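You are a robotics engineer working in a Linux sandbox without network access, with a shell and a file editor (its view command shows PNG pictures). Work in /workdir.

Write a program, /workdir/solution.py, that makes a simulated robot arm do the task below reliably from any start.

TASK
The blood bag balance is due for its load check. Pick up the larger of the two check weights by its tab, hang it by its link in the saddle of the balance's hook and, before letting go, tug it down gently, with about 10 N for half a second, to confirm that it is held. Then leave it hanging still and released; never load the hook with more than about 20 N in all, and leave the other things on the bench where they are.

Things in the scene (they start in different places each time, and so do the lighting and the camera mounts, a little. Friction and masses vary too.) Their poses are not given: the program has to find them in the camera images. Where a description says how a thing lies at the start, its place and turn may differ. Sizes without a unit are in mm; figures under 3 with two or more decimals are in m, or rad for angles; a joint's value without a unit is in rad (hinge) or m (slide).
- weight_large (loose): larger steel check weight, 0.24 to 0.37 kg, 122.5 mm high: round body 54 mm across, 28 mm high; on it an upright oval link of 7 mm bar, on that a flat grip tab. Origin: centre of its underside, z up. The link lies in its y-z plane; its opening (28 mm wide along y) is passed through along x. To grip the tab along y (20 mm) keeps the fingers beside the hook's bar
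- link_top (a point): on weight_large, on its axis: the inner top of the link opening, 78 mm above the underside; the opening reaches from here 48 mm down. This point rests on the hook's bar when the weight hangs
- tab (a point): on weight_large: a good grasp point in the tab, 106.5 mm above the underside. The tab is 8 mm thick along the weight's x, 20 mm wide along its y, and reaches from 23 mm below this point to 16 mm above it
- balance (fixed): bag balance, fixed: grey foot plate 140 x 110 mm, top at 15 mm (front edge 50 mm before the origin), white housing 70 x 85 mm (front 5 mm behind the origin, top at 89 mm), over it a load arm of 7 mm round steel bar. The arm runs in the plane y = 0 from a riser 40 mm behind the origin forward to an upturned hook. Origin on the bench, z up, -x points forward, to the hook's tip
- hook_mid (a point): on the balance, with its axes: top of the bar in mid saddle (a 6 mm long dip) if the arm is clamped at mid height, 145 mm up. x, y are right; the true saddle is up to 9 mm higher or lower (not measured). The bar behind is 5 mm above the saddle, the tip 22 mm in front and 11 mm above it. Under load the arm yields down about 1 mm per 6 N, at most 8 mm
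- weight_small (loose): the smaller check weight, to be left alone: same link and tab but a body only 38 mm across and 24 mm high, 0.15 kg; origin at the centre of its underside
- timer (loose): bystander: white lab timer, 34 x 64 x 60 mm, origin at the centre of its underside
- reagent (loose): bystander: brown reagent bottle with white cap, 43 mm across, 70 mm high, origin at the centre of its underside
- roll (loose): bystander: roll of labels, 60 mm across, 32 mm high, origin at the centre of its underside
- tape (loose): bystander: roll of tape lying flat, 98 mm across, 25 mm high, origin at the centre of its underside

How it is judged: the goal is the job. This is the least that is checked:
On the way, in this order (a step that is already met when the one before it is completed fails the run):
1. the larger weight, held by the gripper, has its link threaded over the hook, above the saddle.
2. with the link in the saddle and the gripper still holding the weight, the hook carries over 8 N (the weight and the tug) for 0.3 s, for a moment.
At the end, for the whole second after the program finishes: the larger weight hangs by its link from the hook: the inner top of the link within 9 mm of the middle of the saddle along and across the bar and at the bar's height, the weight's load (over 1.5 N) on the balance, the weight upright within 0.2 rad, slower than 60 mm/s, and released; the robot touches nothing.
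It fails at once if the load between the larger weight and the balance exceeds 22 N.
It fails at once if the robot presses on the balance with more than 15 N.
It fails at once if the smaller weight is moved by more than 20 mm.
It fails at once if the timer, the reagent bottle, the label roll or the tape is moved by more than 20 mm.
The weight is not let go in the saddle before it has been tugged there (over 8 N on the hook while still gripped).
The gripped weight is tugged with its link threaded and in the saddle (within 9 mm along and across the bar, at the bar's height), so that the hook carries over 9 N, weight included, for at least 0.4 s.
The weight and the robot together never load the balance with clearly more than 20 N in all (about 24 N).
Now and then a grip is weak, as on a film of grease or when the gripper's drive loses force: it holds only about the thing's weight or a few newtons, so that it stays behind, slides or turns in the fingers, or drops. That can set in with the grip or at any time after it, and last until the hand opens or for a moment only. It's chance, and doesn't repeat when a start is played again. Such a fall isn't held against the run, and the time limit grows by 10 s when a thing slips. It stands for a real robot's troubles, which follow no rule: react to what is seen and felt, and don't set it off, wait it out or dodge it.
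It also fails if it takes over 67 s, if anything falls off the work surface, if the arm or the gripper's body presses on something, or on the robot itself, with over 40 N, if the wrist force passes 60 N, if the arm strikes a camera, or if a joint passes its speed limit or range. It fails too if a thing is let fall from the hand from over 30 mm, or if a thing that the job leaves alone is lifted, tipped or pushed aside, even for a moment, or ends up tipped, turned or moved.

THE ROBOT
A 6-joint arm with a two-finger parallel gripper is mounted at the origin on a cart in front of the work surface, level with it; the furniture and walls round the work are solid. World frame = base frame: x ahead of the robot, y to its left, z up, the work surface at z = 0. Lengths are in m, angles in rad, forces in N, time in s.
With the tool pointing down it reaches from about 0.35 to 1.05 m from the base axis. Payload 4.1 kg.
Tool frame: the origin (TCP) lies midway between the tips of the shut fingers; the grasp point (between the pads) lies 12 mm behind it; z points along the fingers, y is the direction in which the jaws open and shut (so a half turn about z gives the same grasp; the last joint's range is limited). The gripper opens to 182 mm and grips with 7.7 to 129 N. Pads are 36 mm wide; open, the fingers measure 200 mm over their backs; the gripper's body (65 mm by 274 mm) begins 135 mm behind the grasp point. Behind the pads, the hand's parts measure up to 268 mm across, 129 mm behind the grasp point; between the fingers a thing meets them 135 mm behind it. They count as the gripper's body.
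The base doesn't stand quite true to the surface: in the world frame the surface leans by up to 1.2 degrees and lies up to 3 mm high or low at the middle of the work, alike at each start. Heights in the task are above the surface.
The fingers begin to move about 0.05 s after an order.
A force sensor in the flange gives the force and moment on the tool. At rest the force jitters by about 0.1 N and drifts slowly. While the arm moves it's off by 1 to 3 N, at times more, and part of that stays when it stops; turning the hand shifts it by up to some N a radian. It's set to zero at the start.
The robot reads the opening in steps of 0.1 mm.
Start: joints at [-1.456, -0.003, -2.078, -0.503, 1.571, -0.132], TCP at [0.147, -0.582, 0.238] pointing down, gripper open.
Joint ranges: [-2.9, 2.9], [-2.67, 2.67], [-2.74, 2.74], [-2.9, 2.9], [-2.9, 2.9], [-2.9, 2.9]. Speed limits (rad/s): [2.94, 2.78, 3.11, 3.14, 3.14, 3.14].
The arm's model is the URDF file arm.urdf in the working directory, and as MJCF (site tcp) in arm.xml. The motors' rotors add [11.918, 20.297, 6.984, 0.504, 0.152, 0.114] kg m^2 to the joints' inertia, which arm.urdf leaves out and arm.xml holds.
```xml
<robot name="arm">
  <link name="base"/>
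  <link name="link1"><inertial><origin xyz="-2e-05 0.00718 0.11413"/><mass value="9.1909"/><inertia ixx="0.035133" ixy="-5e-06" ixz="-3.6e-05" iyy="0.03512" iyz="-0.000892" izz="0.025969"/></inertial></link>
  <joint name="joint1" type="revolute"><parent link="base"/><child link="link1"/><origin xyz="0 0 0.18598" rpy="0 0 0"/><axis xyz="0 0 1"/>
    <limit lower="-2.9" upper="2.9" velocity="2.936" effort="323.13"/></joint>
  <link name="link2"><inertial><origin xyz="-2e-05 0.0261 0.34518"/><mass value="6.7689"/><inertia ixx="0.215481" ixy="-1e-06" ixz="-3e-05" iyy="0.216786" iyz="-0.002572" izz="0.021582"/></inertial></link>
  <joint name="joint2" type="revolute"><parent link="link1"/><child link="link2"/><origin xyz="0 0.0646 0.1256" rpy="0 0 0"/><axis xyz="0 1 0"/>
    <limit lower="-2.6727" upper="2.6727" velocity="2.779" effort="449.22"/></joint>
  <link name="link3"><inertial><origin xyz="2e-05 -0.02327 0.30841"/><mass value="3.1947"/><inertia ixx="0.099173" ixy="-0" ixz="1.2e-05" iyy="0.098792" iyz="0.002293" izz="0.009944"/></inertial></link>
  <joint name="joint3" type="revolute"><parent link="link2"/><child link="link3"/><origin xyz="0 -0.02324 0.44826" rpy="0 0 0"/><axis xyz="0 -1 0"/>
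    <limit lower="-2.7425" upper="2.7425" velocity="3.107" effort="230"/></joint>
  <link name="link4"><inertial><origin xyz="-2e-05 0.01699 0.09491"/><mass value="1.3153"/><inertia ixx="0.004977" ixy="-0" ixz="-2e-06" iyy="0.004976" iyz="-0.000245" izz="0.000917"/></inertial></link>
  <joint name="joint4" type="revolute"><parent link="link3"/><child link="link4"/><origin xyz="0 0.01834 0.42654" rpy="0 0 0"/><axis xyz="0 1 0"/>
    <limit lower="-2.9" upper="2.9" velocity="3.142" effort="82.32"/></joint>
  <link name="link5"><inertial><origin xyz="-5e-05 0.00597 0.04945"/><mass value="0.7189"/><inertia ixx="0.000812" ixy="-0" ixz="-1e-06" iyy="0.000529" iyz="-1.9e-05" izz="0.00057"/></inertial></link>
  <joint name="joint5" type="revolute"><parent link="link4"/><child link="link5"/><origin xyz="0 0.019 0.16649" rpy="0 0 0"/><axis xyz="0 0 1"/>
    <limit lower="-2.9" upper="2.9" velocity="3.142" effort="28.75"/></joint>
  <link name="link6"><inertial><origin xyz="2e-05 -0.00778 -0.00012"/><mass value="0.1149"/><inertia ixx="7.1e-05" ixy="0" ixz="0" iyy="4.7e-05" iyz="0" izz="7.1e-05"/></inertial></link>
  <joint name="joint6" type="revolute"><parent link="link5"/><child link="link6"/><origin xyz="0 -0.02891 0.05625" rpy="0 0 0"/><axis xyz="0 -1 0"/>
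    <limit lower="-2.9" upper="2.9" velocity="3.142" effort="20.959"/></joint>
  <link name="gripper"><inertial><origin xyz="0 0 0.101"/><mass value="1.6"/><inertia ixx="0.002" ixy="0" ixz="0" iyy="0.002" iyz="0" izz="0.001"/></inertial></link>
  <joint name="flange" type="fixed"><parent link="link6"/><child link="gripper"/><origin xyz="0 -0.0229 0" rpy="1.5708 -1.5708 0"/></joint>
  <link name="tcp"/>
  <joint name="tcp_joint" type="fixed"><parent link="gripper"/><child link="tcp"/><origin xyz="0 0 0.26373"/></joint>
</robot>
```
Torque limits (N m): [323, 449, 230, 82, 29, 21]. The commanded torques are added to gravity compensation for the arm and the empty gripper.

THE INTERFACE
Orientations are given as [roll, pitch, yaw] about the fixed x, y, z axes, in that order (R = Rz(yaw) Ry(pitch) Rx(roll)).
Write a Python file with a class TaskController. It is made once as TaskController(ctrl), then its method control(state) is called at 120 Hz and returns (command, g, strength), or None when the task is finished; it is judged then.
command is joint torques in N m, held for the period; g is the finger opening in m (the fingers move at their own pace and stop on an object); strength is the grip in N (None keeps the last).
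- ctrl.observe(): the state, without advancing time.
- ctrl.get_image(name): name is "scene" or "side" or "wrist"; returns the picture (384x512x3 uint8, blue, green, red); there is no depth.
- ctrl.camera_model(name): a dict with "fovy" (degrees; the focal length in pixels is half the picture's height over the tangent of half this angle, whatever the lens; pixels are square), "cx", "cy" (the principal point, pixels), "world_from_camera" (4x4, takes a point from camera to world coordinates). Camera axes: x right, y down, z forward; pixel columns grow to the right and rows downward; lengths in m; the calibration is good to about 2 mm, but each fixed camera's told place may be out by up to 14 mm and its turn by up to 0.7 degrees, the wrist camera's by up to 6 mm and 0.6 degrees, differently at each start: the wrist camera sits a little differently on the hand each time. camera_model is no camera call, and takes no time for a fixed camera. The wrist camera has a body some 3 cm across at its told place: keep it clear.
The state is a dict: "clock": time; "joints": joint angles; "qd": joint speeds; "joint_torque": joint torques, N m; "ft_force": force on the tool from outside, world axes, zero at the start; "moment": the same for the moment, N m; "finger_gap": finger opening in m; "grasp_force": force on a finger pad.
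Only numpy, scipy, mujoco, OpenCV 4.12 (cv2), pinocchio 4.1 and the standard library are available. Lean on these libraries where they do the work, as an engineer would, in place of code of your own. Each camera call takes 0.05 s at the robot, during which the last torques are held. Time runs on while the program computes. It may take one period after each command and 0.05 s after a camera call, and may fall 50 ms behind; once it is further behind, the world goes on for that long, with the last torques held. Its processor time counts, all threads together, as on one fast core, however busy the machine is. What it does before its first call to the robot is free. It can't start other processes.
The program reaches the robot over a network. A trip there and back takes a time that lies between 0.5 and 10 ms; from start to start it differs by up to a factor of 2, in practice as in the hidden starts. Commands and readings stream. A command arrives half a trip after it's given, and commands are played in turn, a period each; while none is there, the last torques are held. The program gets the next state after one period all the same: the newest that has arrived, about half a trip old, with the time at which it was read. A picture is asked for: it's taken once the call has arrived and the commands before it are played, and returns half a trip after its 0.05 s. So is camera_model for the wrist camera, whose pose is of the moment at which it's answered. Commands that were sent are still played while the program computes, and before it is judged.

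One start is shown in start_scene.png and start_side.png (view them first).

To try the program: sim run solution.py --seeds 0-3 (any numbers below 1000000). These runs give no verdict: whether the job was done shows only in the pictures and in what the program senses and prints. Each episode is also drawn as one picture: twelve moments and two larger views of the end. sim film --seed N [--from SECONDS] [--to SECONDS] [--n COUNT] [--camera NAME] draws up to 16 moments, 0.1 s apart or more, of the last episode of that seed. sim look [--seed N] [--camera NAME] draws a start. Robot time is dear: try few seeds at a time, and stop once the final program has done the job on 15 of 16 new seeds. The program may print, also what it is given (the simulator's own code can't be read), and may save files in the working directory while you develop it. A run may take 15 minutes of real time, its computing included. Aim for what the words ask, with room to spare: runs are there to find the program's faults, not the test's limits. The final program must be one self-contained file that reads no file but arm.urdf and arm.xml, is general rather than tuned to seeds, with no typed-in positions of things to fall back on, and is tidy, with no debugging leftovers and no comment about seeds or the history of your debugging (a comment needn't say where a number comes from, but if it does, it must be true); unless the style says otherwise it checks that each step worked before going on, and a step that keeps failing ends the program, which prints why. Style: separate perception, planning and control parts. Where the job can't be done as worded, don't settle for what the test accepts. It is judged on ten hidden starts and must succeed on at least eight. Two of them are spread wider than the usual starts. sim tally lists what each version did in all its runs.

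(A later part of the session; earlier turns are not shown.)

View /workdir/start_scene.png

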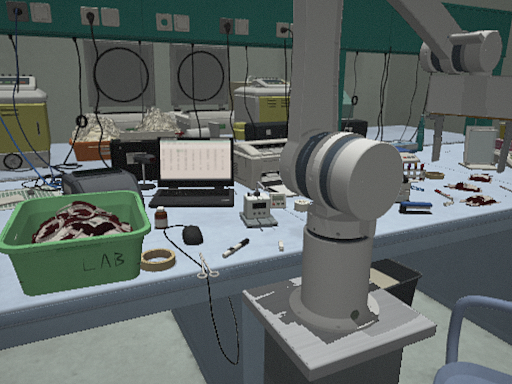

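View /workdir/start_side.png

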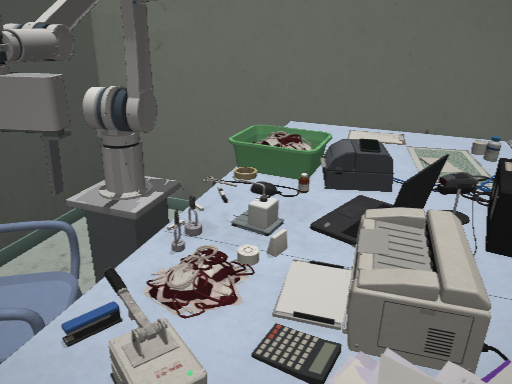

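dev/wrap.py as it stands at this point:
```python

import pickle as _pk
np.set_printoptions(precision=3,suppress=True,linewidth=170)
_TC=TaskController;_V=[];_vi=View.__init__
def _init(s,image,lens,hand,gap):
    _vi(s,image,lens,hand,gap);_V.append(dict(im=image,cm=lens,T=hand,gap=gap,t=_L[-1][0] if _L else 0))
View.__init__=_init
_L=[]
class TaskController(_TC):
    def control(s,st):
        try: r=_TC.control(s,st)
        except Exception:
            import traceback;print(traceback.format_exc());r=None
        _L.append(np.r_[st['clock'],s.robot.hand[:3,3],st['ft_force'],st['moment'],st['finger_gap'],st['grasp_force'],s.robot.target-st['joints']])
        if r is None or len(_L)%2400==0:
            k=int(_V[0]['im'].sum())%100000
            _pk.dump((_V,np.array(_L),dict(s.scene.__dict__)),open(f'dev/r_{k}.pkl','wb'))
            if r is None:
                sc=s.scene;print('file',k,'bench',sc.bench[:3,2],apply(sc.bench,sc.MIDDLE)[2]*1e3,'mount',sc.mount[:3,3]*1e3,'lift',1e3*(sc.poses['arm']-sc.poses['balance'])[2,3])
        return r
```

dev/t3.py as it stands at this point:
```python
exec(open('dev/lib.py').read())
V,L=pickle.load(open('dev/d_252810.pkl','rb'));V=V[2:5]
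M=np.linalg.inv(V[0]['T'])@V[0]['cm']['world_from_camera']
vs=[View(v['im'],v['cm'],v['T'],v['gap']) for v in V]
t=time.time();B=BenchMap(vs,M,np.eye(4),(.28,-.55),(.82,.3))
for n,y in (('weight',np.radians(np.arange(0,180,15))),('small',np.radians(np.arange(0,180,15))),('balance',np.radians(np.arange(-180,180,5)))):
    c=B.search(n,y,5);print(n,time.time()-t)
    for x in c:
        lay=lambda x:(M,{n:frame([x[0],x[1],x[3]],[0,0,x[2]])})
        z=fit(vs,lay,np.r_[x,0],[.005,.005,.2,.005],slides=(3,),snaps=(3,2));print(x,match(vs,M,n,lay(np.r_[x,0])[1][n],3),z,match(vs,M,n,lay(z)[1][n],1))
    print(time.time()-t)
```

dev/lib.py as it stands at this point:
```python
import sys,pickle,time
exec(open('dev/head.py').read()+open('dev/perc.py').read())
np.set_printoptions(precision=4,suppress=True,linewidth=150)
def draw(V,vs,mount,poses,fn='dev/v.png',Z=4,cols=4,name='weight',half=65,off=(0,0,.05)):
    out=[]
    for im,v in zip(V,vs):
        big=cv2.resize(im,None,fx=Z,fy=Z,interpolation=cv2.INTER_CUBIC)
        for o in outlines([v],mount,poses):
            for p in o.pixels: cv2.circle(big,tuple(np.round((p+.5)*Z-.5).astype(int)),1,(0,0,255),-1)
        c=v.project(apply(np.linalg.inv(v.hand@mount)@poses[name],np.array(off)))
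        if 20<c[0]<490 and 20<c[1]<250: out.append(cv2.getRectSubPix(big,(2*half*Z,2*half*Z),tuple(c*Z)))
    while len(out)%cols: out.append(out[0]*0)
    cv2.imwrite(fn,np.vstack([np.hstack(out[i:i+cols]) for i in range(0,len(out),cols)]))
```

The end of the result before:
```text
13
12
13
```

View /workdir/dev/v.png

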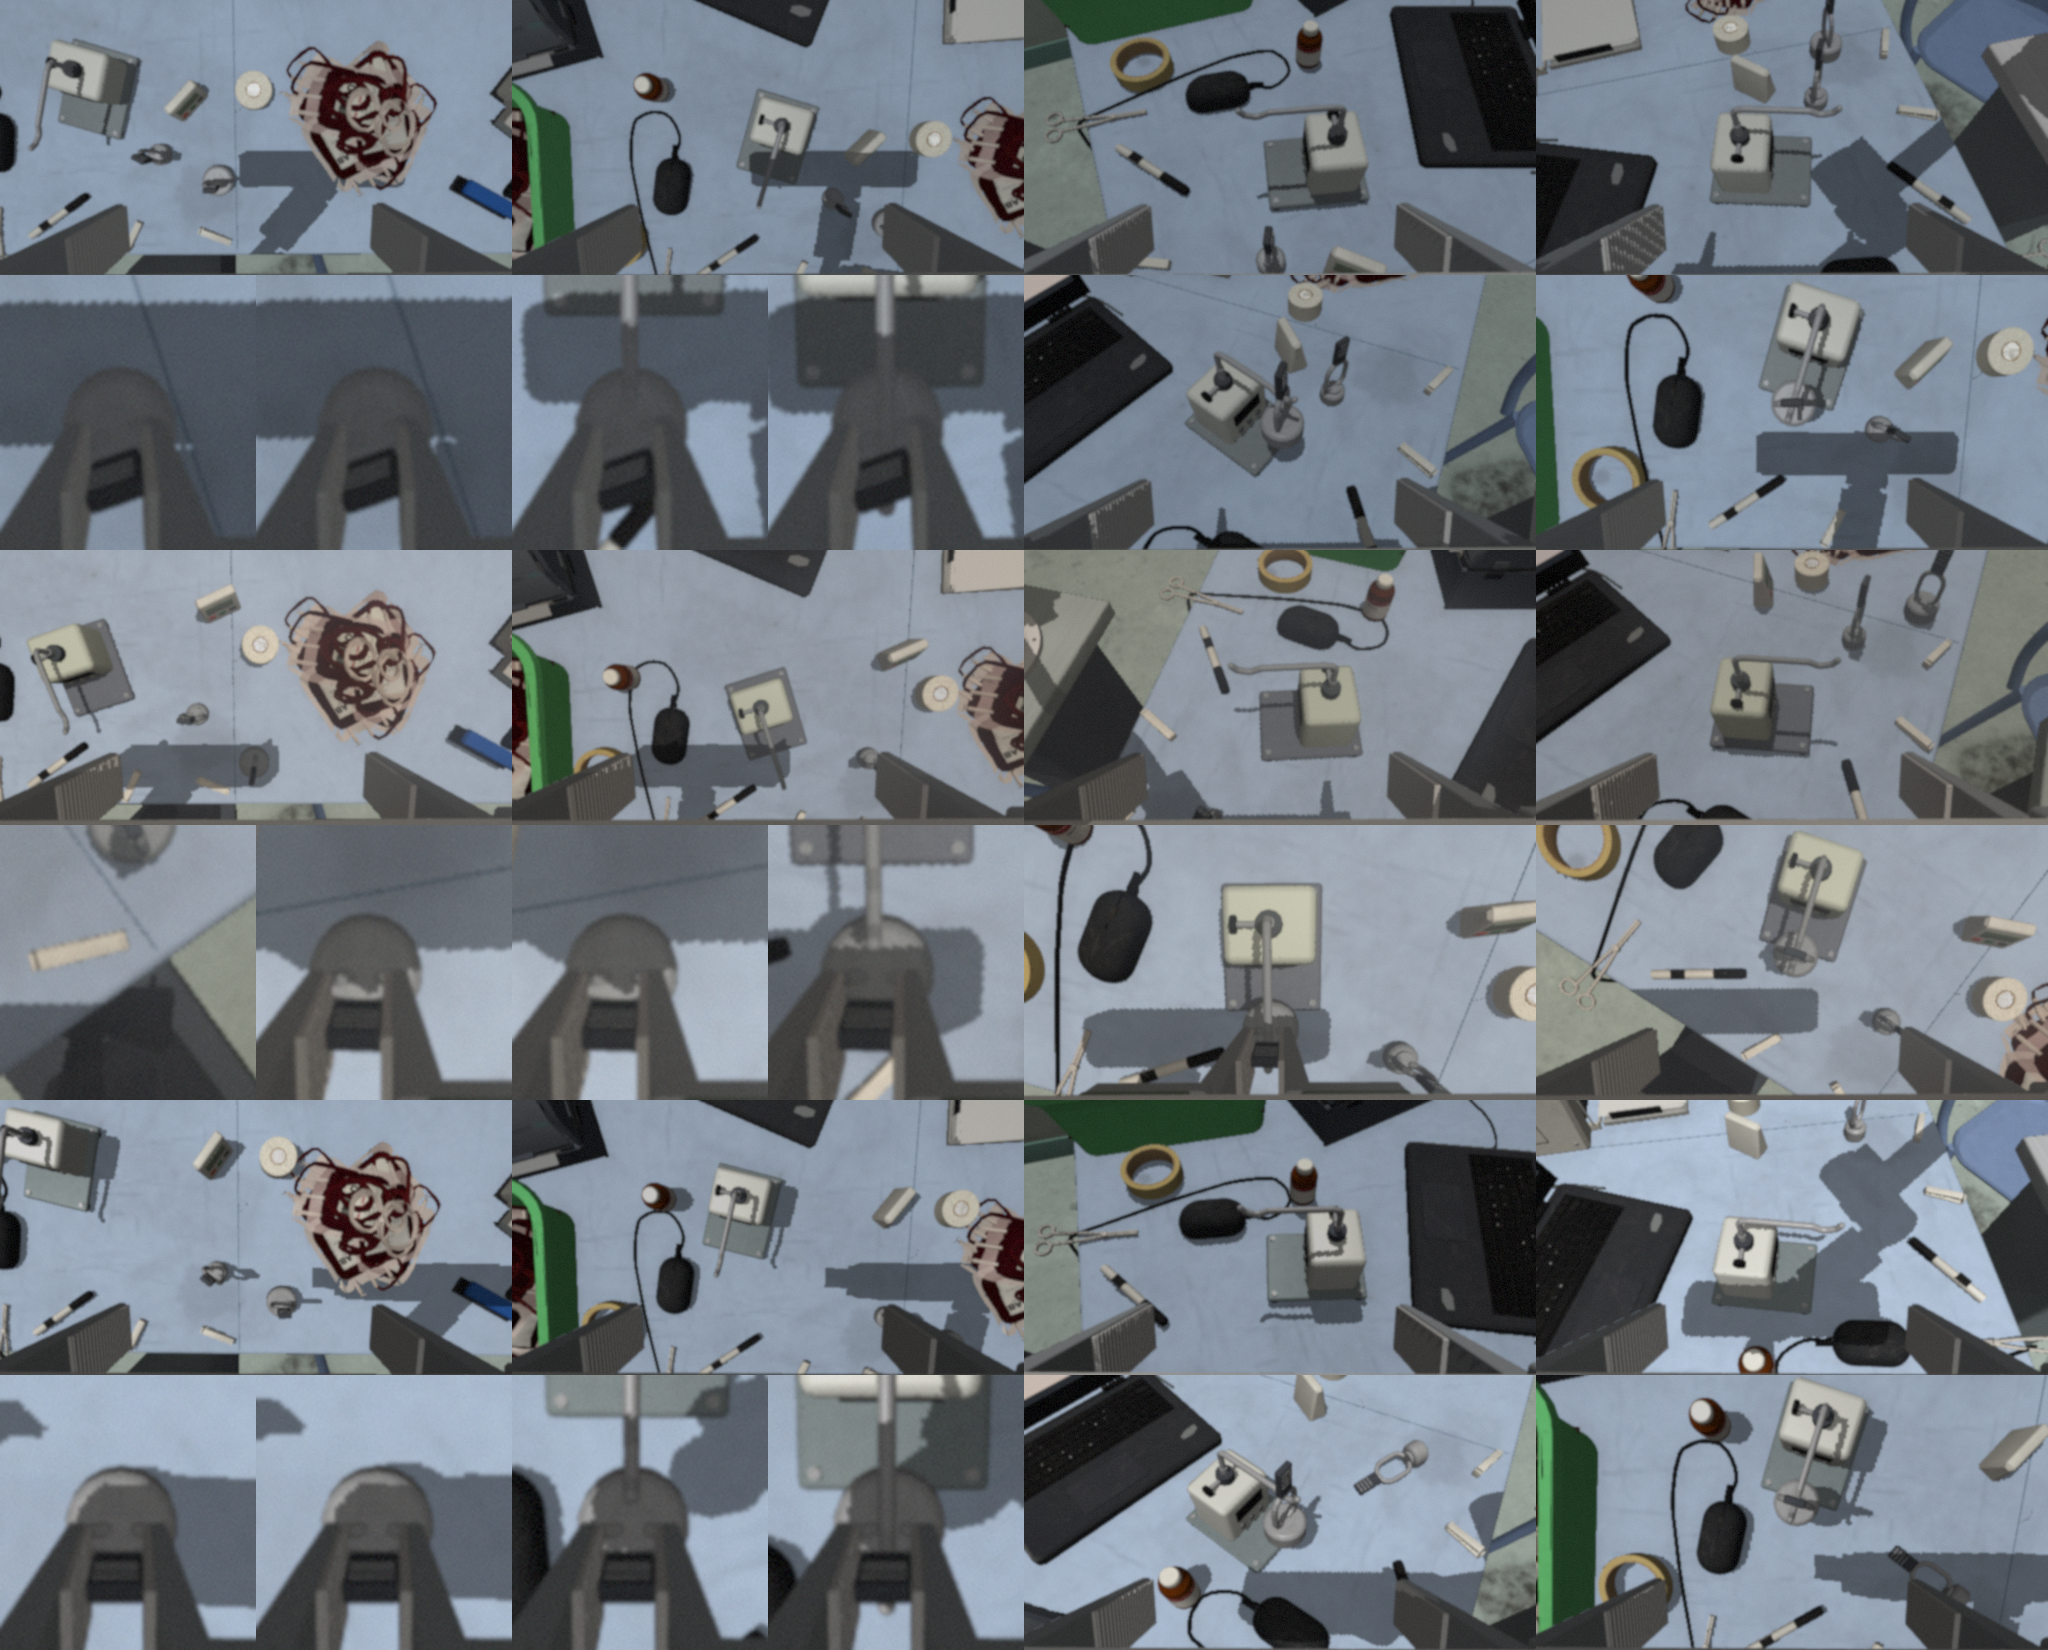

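```bash
cd /workdir && sed -i "s#open('dev/perc.py').read())#open('dev/perc.py').read()+open('dev/scene.py').read()+open('dev/plan.py').read())#" dev/lib.py && cat >> dev/lib.py <<'E'
def load(k):
    V,L,S=pickle.load(open(f'dev/r_{k}.pkl','rb'))
    return [v['im'] for v in V],[View(v['im'],v['cm'],v['T'],v['gap']) for v in V],L,S
E
cat > dev/t4.py <<'E'
exec(open('dev/lib.py').read())
o=[];p=[]
for k in (56238,94161,73977):
    I,vs,L,S=load(k);n=len(vs)-(5 if k==94161 else 6)
    print(heading(S['poses']['weight']),[round(match([v],S['mount'],'weight',S['poses']['weight']),2) for v in vs[:n]])
    draw(I[:n],vs[:n],S['mount'],S['poses'],Z=5,half=45,cols=5);o.append(cv2.imread('dev/v.png')[:450])
    draw(I[2:5],vs[2:5],S['mount'],S['poses'],Z=5,half=75,cols=3,name='balance',off=(0,0,.11));p.append(cv2.imread('dev/v.png'))
cv2.imwrite('dev/v.png',np.vstack(o));cv2.imwrite('dev/w.png',np.vstack(p))
E
python dev/t4.py
```

View /workdir/dev/v.png

View /workdir/dev/w.png

```text
2.812337284120363 [0.49, 0.0, 0.0, 0.5, 0.44, 0.48, 0.58]
1.3968160756517107 [0.69, 0.0, 0.0, 0.0, 0.77, 0.72, 0.77]
0.03057642830924756 [0.55, 0.0, 0.0, 0.0, 0.0, 0.71, 0.81]
```

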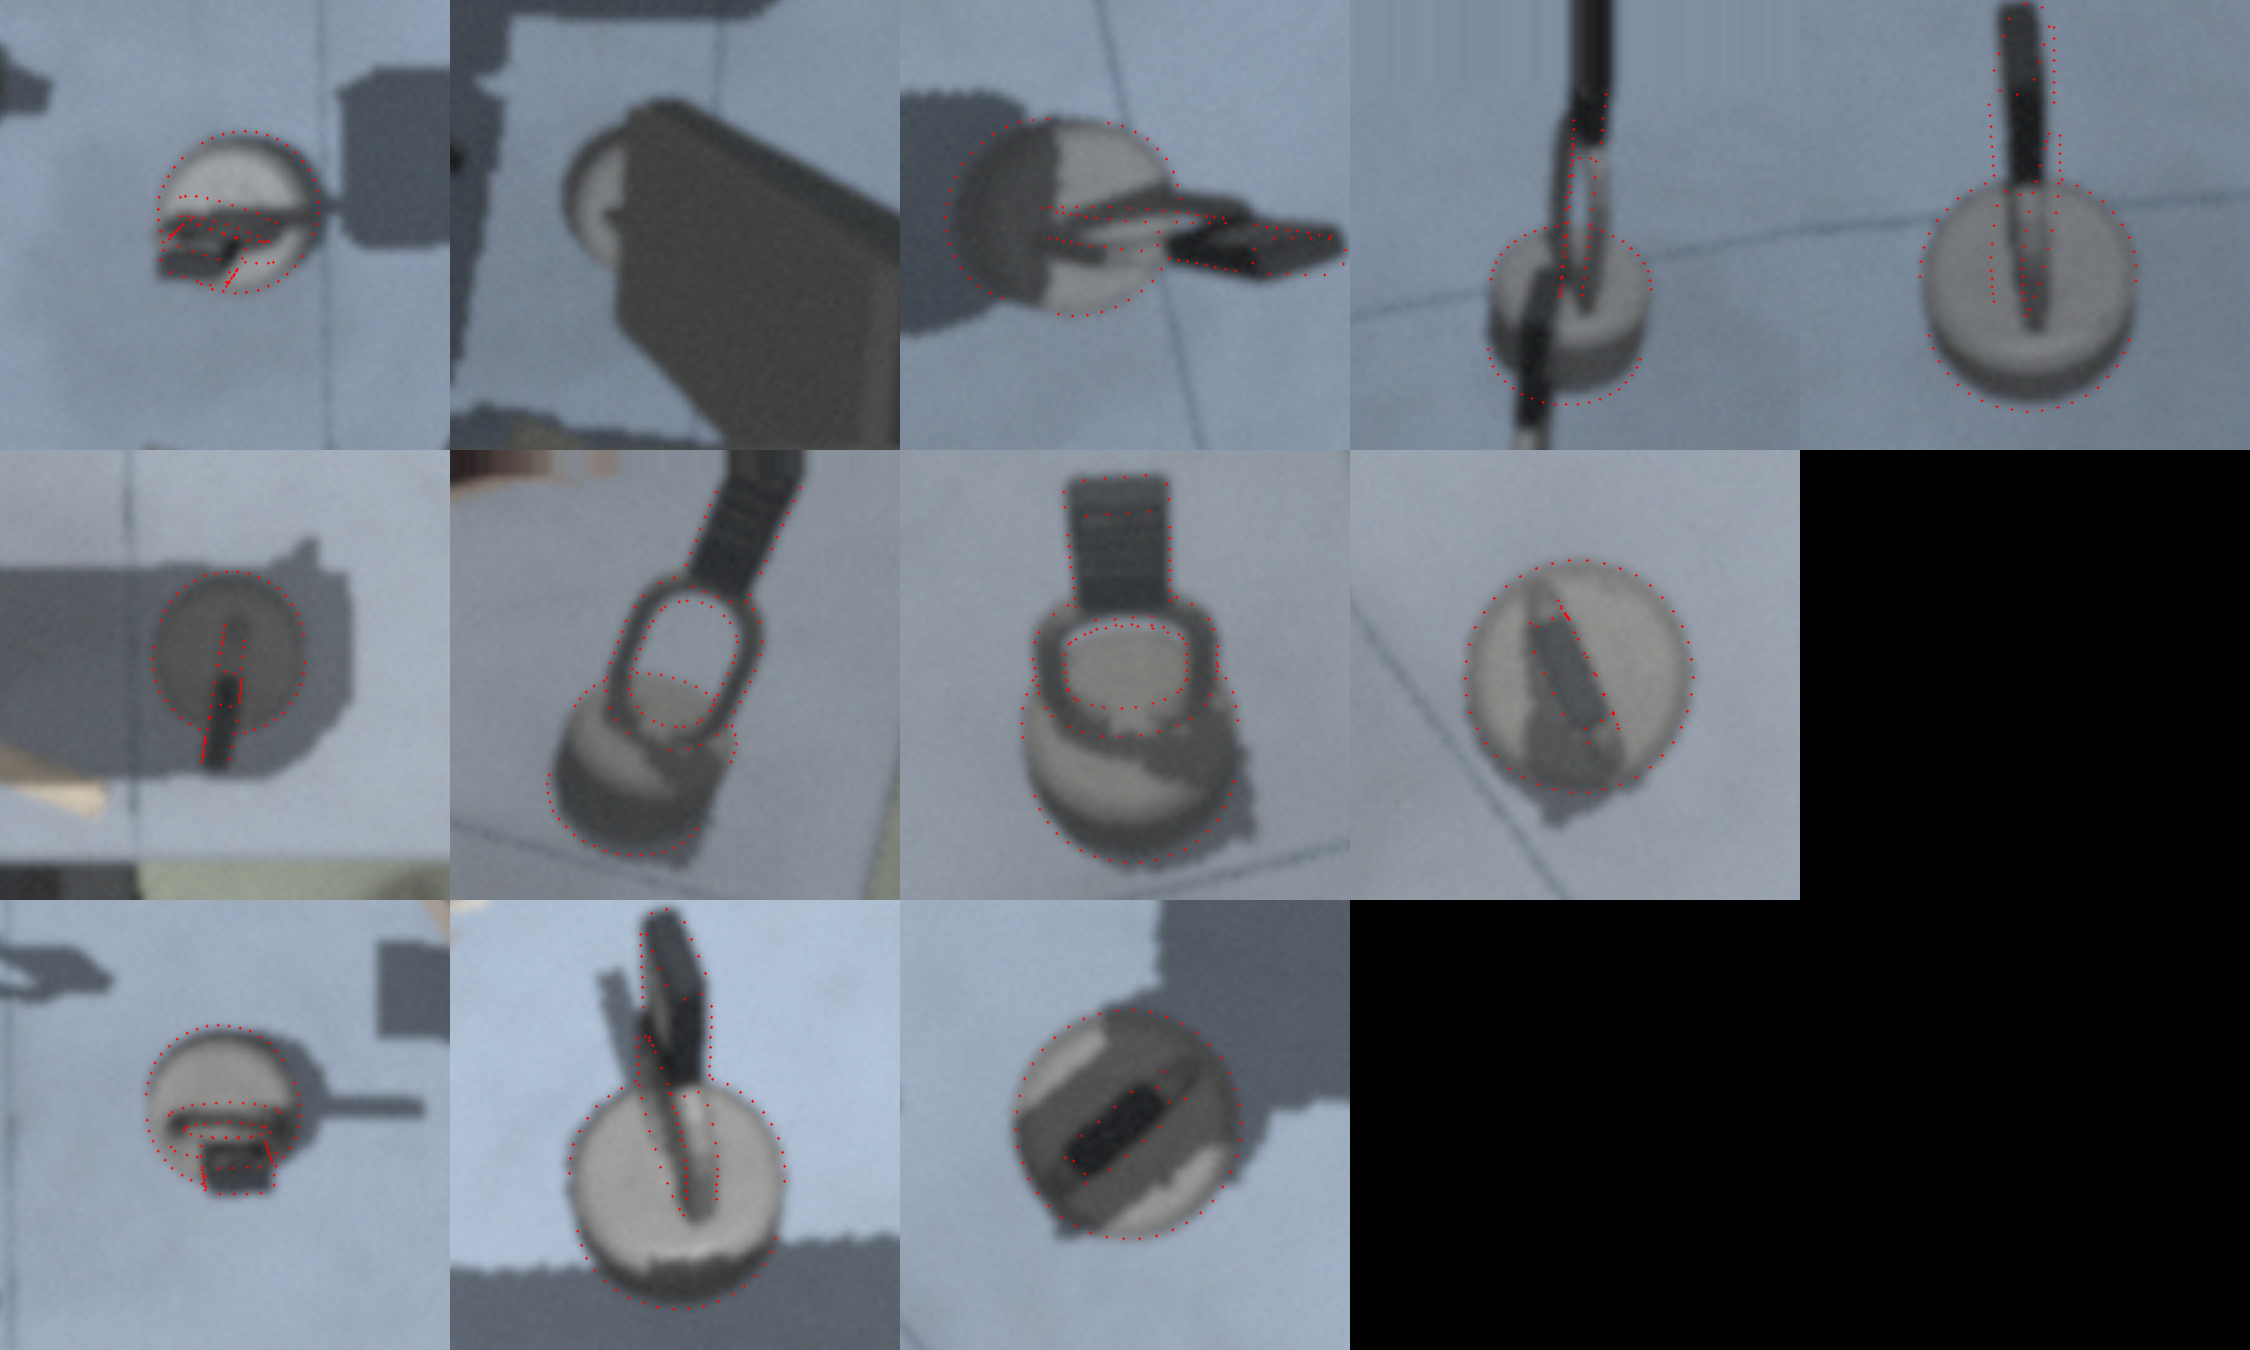

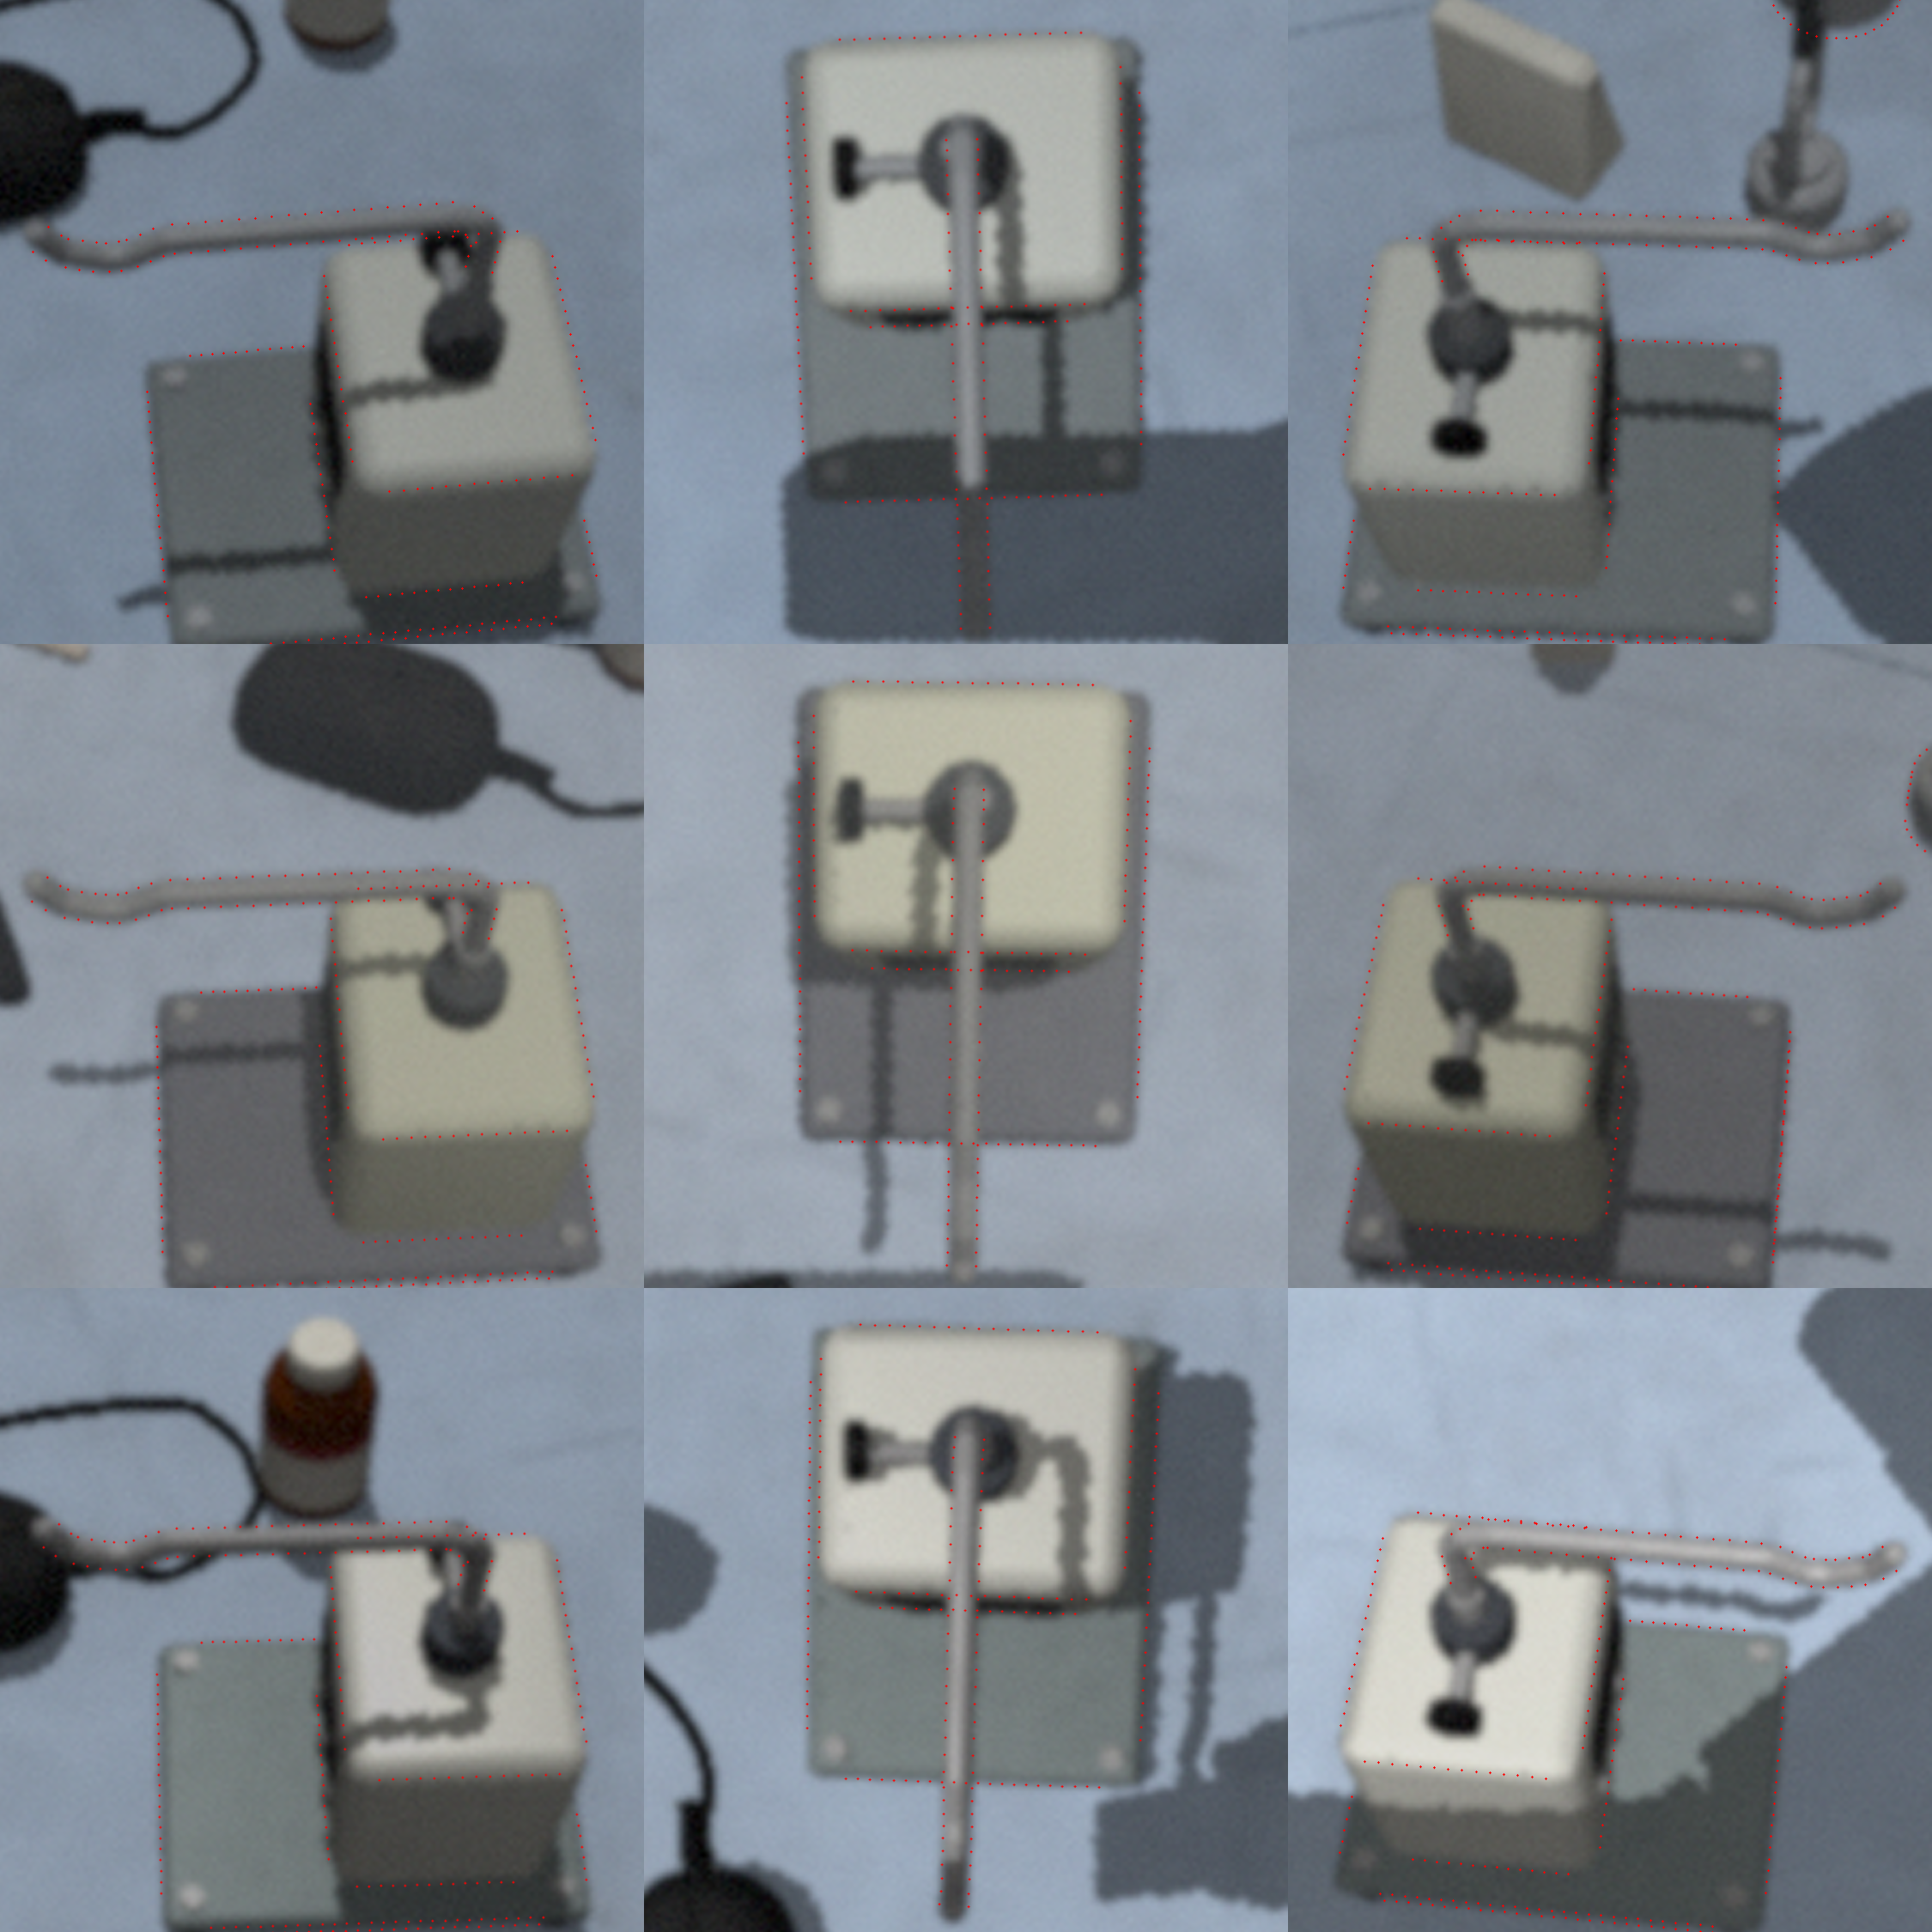

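```bash
cd /workdir && cat > dev/t5.py <<'E'
exec(open('dev/lib.py').read())
for k in (56238,94161,73977):
    I,vs,L,S=load(k);n=len(vs)-(5 if k==94161 else 6);vs=vs[:n]
    sc=Scene(S['mount']);sc.__dict__.update(S)
    for nv in (2,5,7):
      B=BenchMap(vs[:nv],sc.mount,sc.bench,*sc.AREA)
      for name in ('weight','small'):
        c=B.search(name,sc.HALF_TURN,8)
        print(k,nv,name,' | '.join('%.2f %.2f:%.2f'%(x[0],x[1],max(match(vs[:nv],sc.mount,name,sc.standing([x[0],x[1],y]),2) for y in sc.HALF_TURN)) for x in c))
    W=sc.poses['weight'];ys=np.arange(-.5,.5,.05);m=[match(vs,sc.mount,'weight',W@frame(rpy=(0,0,y)),2) for y in ys];print(np.round(m,2))
    W=W@frame(rpy=(0,0,ys[np.argmax(m)]))
    p,s=sc.track_weight(vs,W,[.003,.003,.005,.02,.02,.1],());r=np.linalg.solve(W,p);print('free',apply(r,LINK_TOP)-LINK_TOP,pin.log3(r[:3,:3]),s)
    print('lvl',[(round(t,2),round(z*1e3,1),round(f,1)) for t,z,f in L[(L[:,0]>{56238:20.5,94161:22.5,73977:21.2}[k])][:260:10][:,[0,3,6]].tolist()])
E
python dev/t5.py
```

```text
56238 2 weight 0.44 -0.21:0.64 | 0.58 -0.27:0.23 | 0.67 0.20:0.39 | 0.56 -0.45:0.42 | 0.60 -0.36:0.29 | 0.61 -0.49:0.13 | 0.57 -0.50:0.16 | 0.58 -0.44:0.26
56238 2 small 0.57 -0.45:0.23 | 0.67 0.20:0.34 | 0.44 -0.21:0.54 | 0.46 -0.43:0.32 | 0.67 0.17:0.38 | 0.62 -0.47:0.18 | 0.45 -0.50:0.12 | 0.50 -0.46:0.29
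56238 5 weight 0.41 0.26:0.12 | 0.58 -0.28:0.21 | 0.56 -0.45:0.42 | 0.44 -0.21:0.60 | 0.67 0.20:0.37 | 0.61 -0.49:0.13 | 0.60 -0.36:0.26 | 0.57 -0.50:0.16
56238 5 small 0.57 -0.45:0.23 | 0.46 -0.43:0.32 | 0.48 -0.11:0.57 | 0.62 -0.47:0.18 | 0.40 0.26:0.05 | 0.45 -0.50:0.12 | 0.50 -0.46:0.29 | 0.67 0.20:0.37
56238 7 weight 0.41 0.26:0.12 | 0.58 -0.28:0.22 | 0.44 -0.21:0.65 | 0.67 0.20:0.37 | 0.57 -0.45:0.15 | 0.61 -0.49:0.13 | 0.60 -0.36:0.25 | 0.57 -0.50:0.16
56238 7 small 0.57 -0.44:0.20 | 0.62 -0.47:0.18 | 0.40 0.26:0.05 | 0.48 -0.11:0.62 | 0.49 -0.44:0.25 | 0.50 -0.46:0.29 | 0.67 0.20:0.37 | 0.42 0.26:0.10
[0.32 0.35 0.37 0.39 0.41 0.42 0.43 0.45 0.47 0.49 0.51 0.53 0.56 0.58 0.6  0.6  0.64 0.65 0.65 0.63]
free [-0.0002 -0.0003  0.0017] [ 0.0099 -0.0063 -0.0041] 0.6404096747040828
lvl [(20.51, 162.1, -3.6), (20.59, 161.6, -3.5), (20.68, 161.0, -3.7), (20.76, 160.4, -3.1), (20.84, 159.8, -3.0), (20.93, 159.3, -2.2), (21.01, 158.9, 0.2), (21.09, 158.5, 2.2), (21.18, 158.1, 4.4), (21.26, 157.7, 5.9), (21.34, 157.5, 7.1), (21.43, 157.3, 7.7), (21.51, 157.2, 7.5), (21.59, 157.0, 7.8), (21.68, 156.9, 9.0), (21.76, 156.9, 9.7), (21.84, 156.9, 9.6), (21.93, 156.8, 10.6), (22.01, 156.8, 10.7), (22.09, 156.8, 10.7), (22.18, 156.8, 10.7), (22.26, 157.4, 6.0), (22.34, 157.8, 3.6), (22.43, 157.8, 3.6), (22.51, 158.1, 2.6), (22.59, 158.2, 2.1)]
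94161 2 weight 0.38 -0.28:0.68 | 0.58 -0.29:0.23 | 0.61 0.25:0.35 | 0.61 0.19:0.18 | 0.52 0.17:0.29 | 0.58 -0.44:0.22 | 0.61 -0.49:0.12 | 0.60 -0.37:0.30
94161 2 small 0.46 -0.18:0.56 | 0.56 -0.44:0.22 | 0.60 0.26:0.35 | 0.46 -0.44:0.31 | 0.62 -0.47:0.23 | 0.47 -0.47:0.28 | 0.56 -0.50:0.16 | 0.51 -0.51:0.09
94161 5 weight 0.58 -0.29:0.26 | 0.38 -0.28:0.73 | 0.44 0.28:0.19 | 0.58 -0.44:0.22 | 0.61 -0.49:0.12 | 0.60 -0.37:0.30 | 0.52 -0.51:0.08 | 0.48 0.17:0.12
94161 5 small 0.56 -0.44:0.22 | 0.46 -0.44:0.31 | 0.62 -0.47:0.23 | 0.47 -0.47:0.28 | 0.46 -0.18:0.61 | 0.56 -0.50:0.16 | 0.51 -0.51:0.09 | 0.50 -0.44:0.34
94161 7 weight 0.38 -0.28:0.74 | 0.58 -0.29:0.25 | 0.44 0.28:0.19 | 0.48 0.17:0.12 | 0.60 -0.37:0.27 | 0.61 0.25:0.37 | 0.60 0.18:0.11 | 0.58 -0.45:0.16
94161 7 small 0.47 -0.47:0.27 | 0.61 0.25:0.40 | 0.45 -0.50:0.14 | 0.38 -0.28:0.46 | 0.59 -0.29:0.14 | 0.46 -0.18:0.59 | 0.56 -0.29:0.16 | 0.57 -0.44:0.14
[0.5  0.54 0.58 0.6  0.64 0.66 0.69 0.73 0.74 0.75 0.75 0.73 0.72 0.69 0.66 0.68 0.65 0.62 0.6  0.57]
free [0.     0.     0.0004] [ 0.0003 -0.0014  0.0469] 0.7418072981948083
lvl [(22.51, 156.1, -1.9), (22.59, 155.5, -1.4), (22.68, 154.9, -1.8), (22.76, 154.4, -1.9), (22.84, 153.8, -1.3), (22.93, 153.3, 0.6), (23.01, 152.9, 2.7), (23.09, 152.6, 4.1), (23.18, 152.3, 5.3), (23.26, 152.1, 6.3), (23.34, 151.9, 7.3), (23.43, 151.8, 8.0), (23.51, 151.6, 8.6), (23.59, 151.5, 9.0), (23.68, 151.4, 8.7), (23.76, 151.4, 9.5), (23.84, 151.4, 9.5), (23.93, 151.3, 9.3), (24.01, 151.3, 9.7), (24.09, 151.3, 9.5), (24.18, 151.3, 9.1), (24.26, 151.9, 6.3), (24.34, 152.2, 4.4), (24.43, 152.5, 2.5), (24.51, 152.7, 1.6), (24.59, 152.8, 1.1)]
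73977 2 weight 0.40 -0.32:0.58 | 0.64 -0.31:0.27 | 0.65 0.19:0.31 | 0.56 -0.45:0.42 | 0.44 -0.20:0.40 | 0.60 -0.37:0.35 | 0.61 -0.49:0.11 | 0.57 -0.44:0.24
73977 2 small 0.57 -0.45:0.23 | 0.45 -0.21:0.38 | 0.44 -0.38:0.30 | 0.66 0.20:0.32 | 0.46 -0.44:0.35 | 0.40 -0.31:0.47 | 0.65 0.15:0.36 | 0.62 -0.47:0.18
73977 5 weight 0.40 -0.32:0.58 | 0.43 0.28:0.15 | 0.64 -0.31:0.27 | 0.56 -0.45:0.42 | 0.65 0.19:0.30 | 0.60 -0.37:0.35 | 0.61 -0.49:0.11 | 0.57 -0.44:0.24
73977 5 small 0.57 -0.45:0.23 | 0.44 -0.38:0.30 | 0.46 -0.44:0.35 | 0.40 -0.31:0.47 | 0.43 0.27:-0.06 | 0.66 0.20:0.31 | 0.62 -0.47:0.18 | 0.56 -0.50:0.15
73977 7 weight 0.40 -0.32:0.70 | 0.43 0.28:0.15 | 0.64 -0.31:0.27 | 0.65 0.19:0.30 | 0.48 0.17:0.13 | 0.60 -0.37:0.31 | 0.52 0.17:0.20 | 0.28 -0.01:0.01
73977 7 small 0.43 0.27:-0.06 | 0.66 0.20:0.31 | 0.40 -0.31:0.35 | 0.45 -0.20:0.57 | 0.45 -0.50:0.10 | 0.47 -0.47:0.24 | 0.65 -0.31:0.14 | 0.57 -0.45:0.16
[0.54 0.55 0.56 0.57 0.6  0.62 0.64 0.66 0.68 0.7  0.71 0.7  0.67 0.66 0.63 0.6  0.56 0.53 0.5  0.49]
free [0.0005 0.0001 0.0015] [-0.0042  0.0124 -0.0107] 0.6758883525797091
lvl [(21.21, 152.0, -2.2), (21.29, 151.4, -2.7), (21.38, 150.8, -2.8), (21.46, 150.2, -2.5), (21.54, 149.7, -2.4), (21.62, 149.1, -0.4), (21.71, 148.7, 1.8), (21.79, 148.4, 3.3), (21.88, 148.1, 4.7), (21.96, 147.8, 5.8), (22.04, 147.6, 6.1), (22.12, 147.5, 7.6), (22.21, 147.4, 8.1), (22.29, 147.3, 8.4), (22.38, 147.2, 8.6), (22.46, 147.2, 9.0), (22.54, 147.1, 9.0), (22.62, 147.1, 8.7), (22.71, 147.0, 9.3), (22.79, 146.9, 9.5), (22.88, 147.4, 6.6), (22.96, 148.1, 3.6), (23.04, 148.2, 2.7), (23.12, 148.5, 2.1), (23.21, 148.6, 1.0), (23.29, 148.8, 0.8)]
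```

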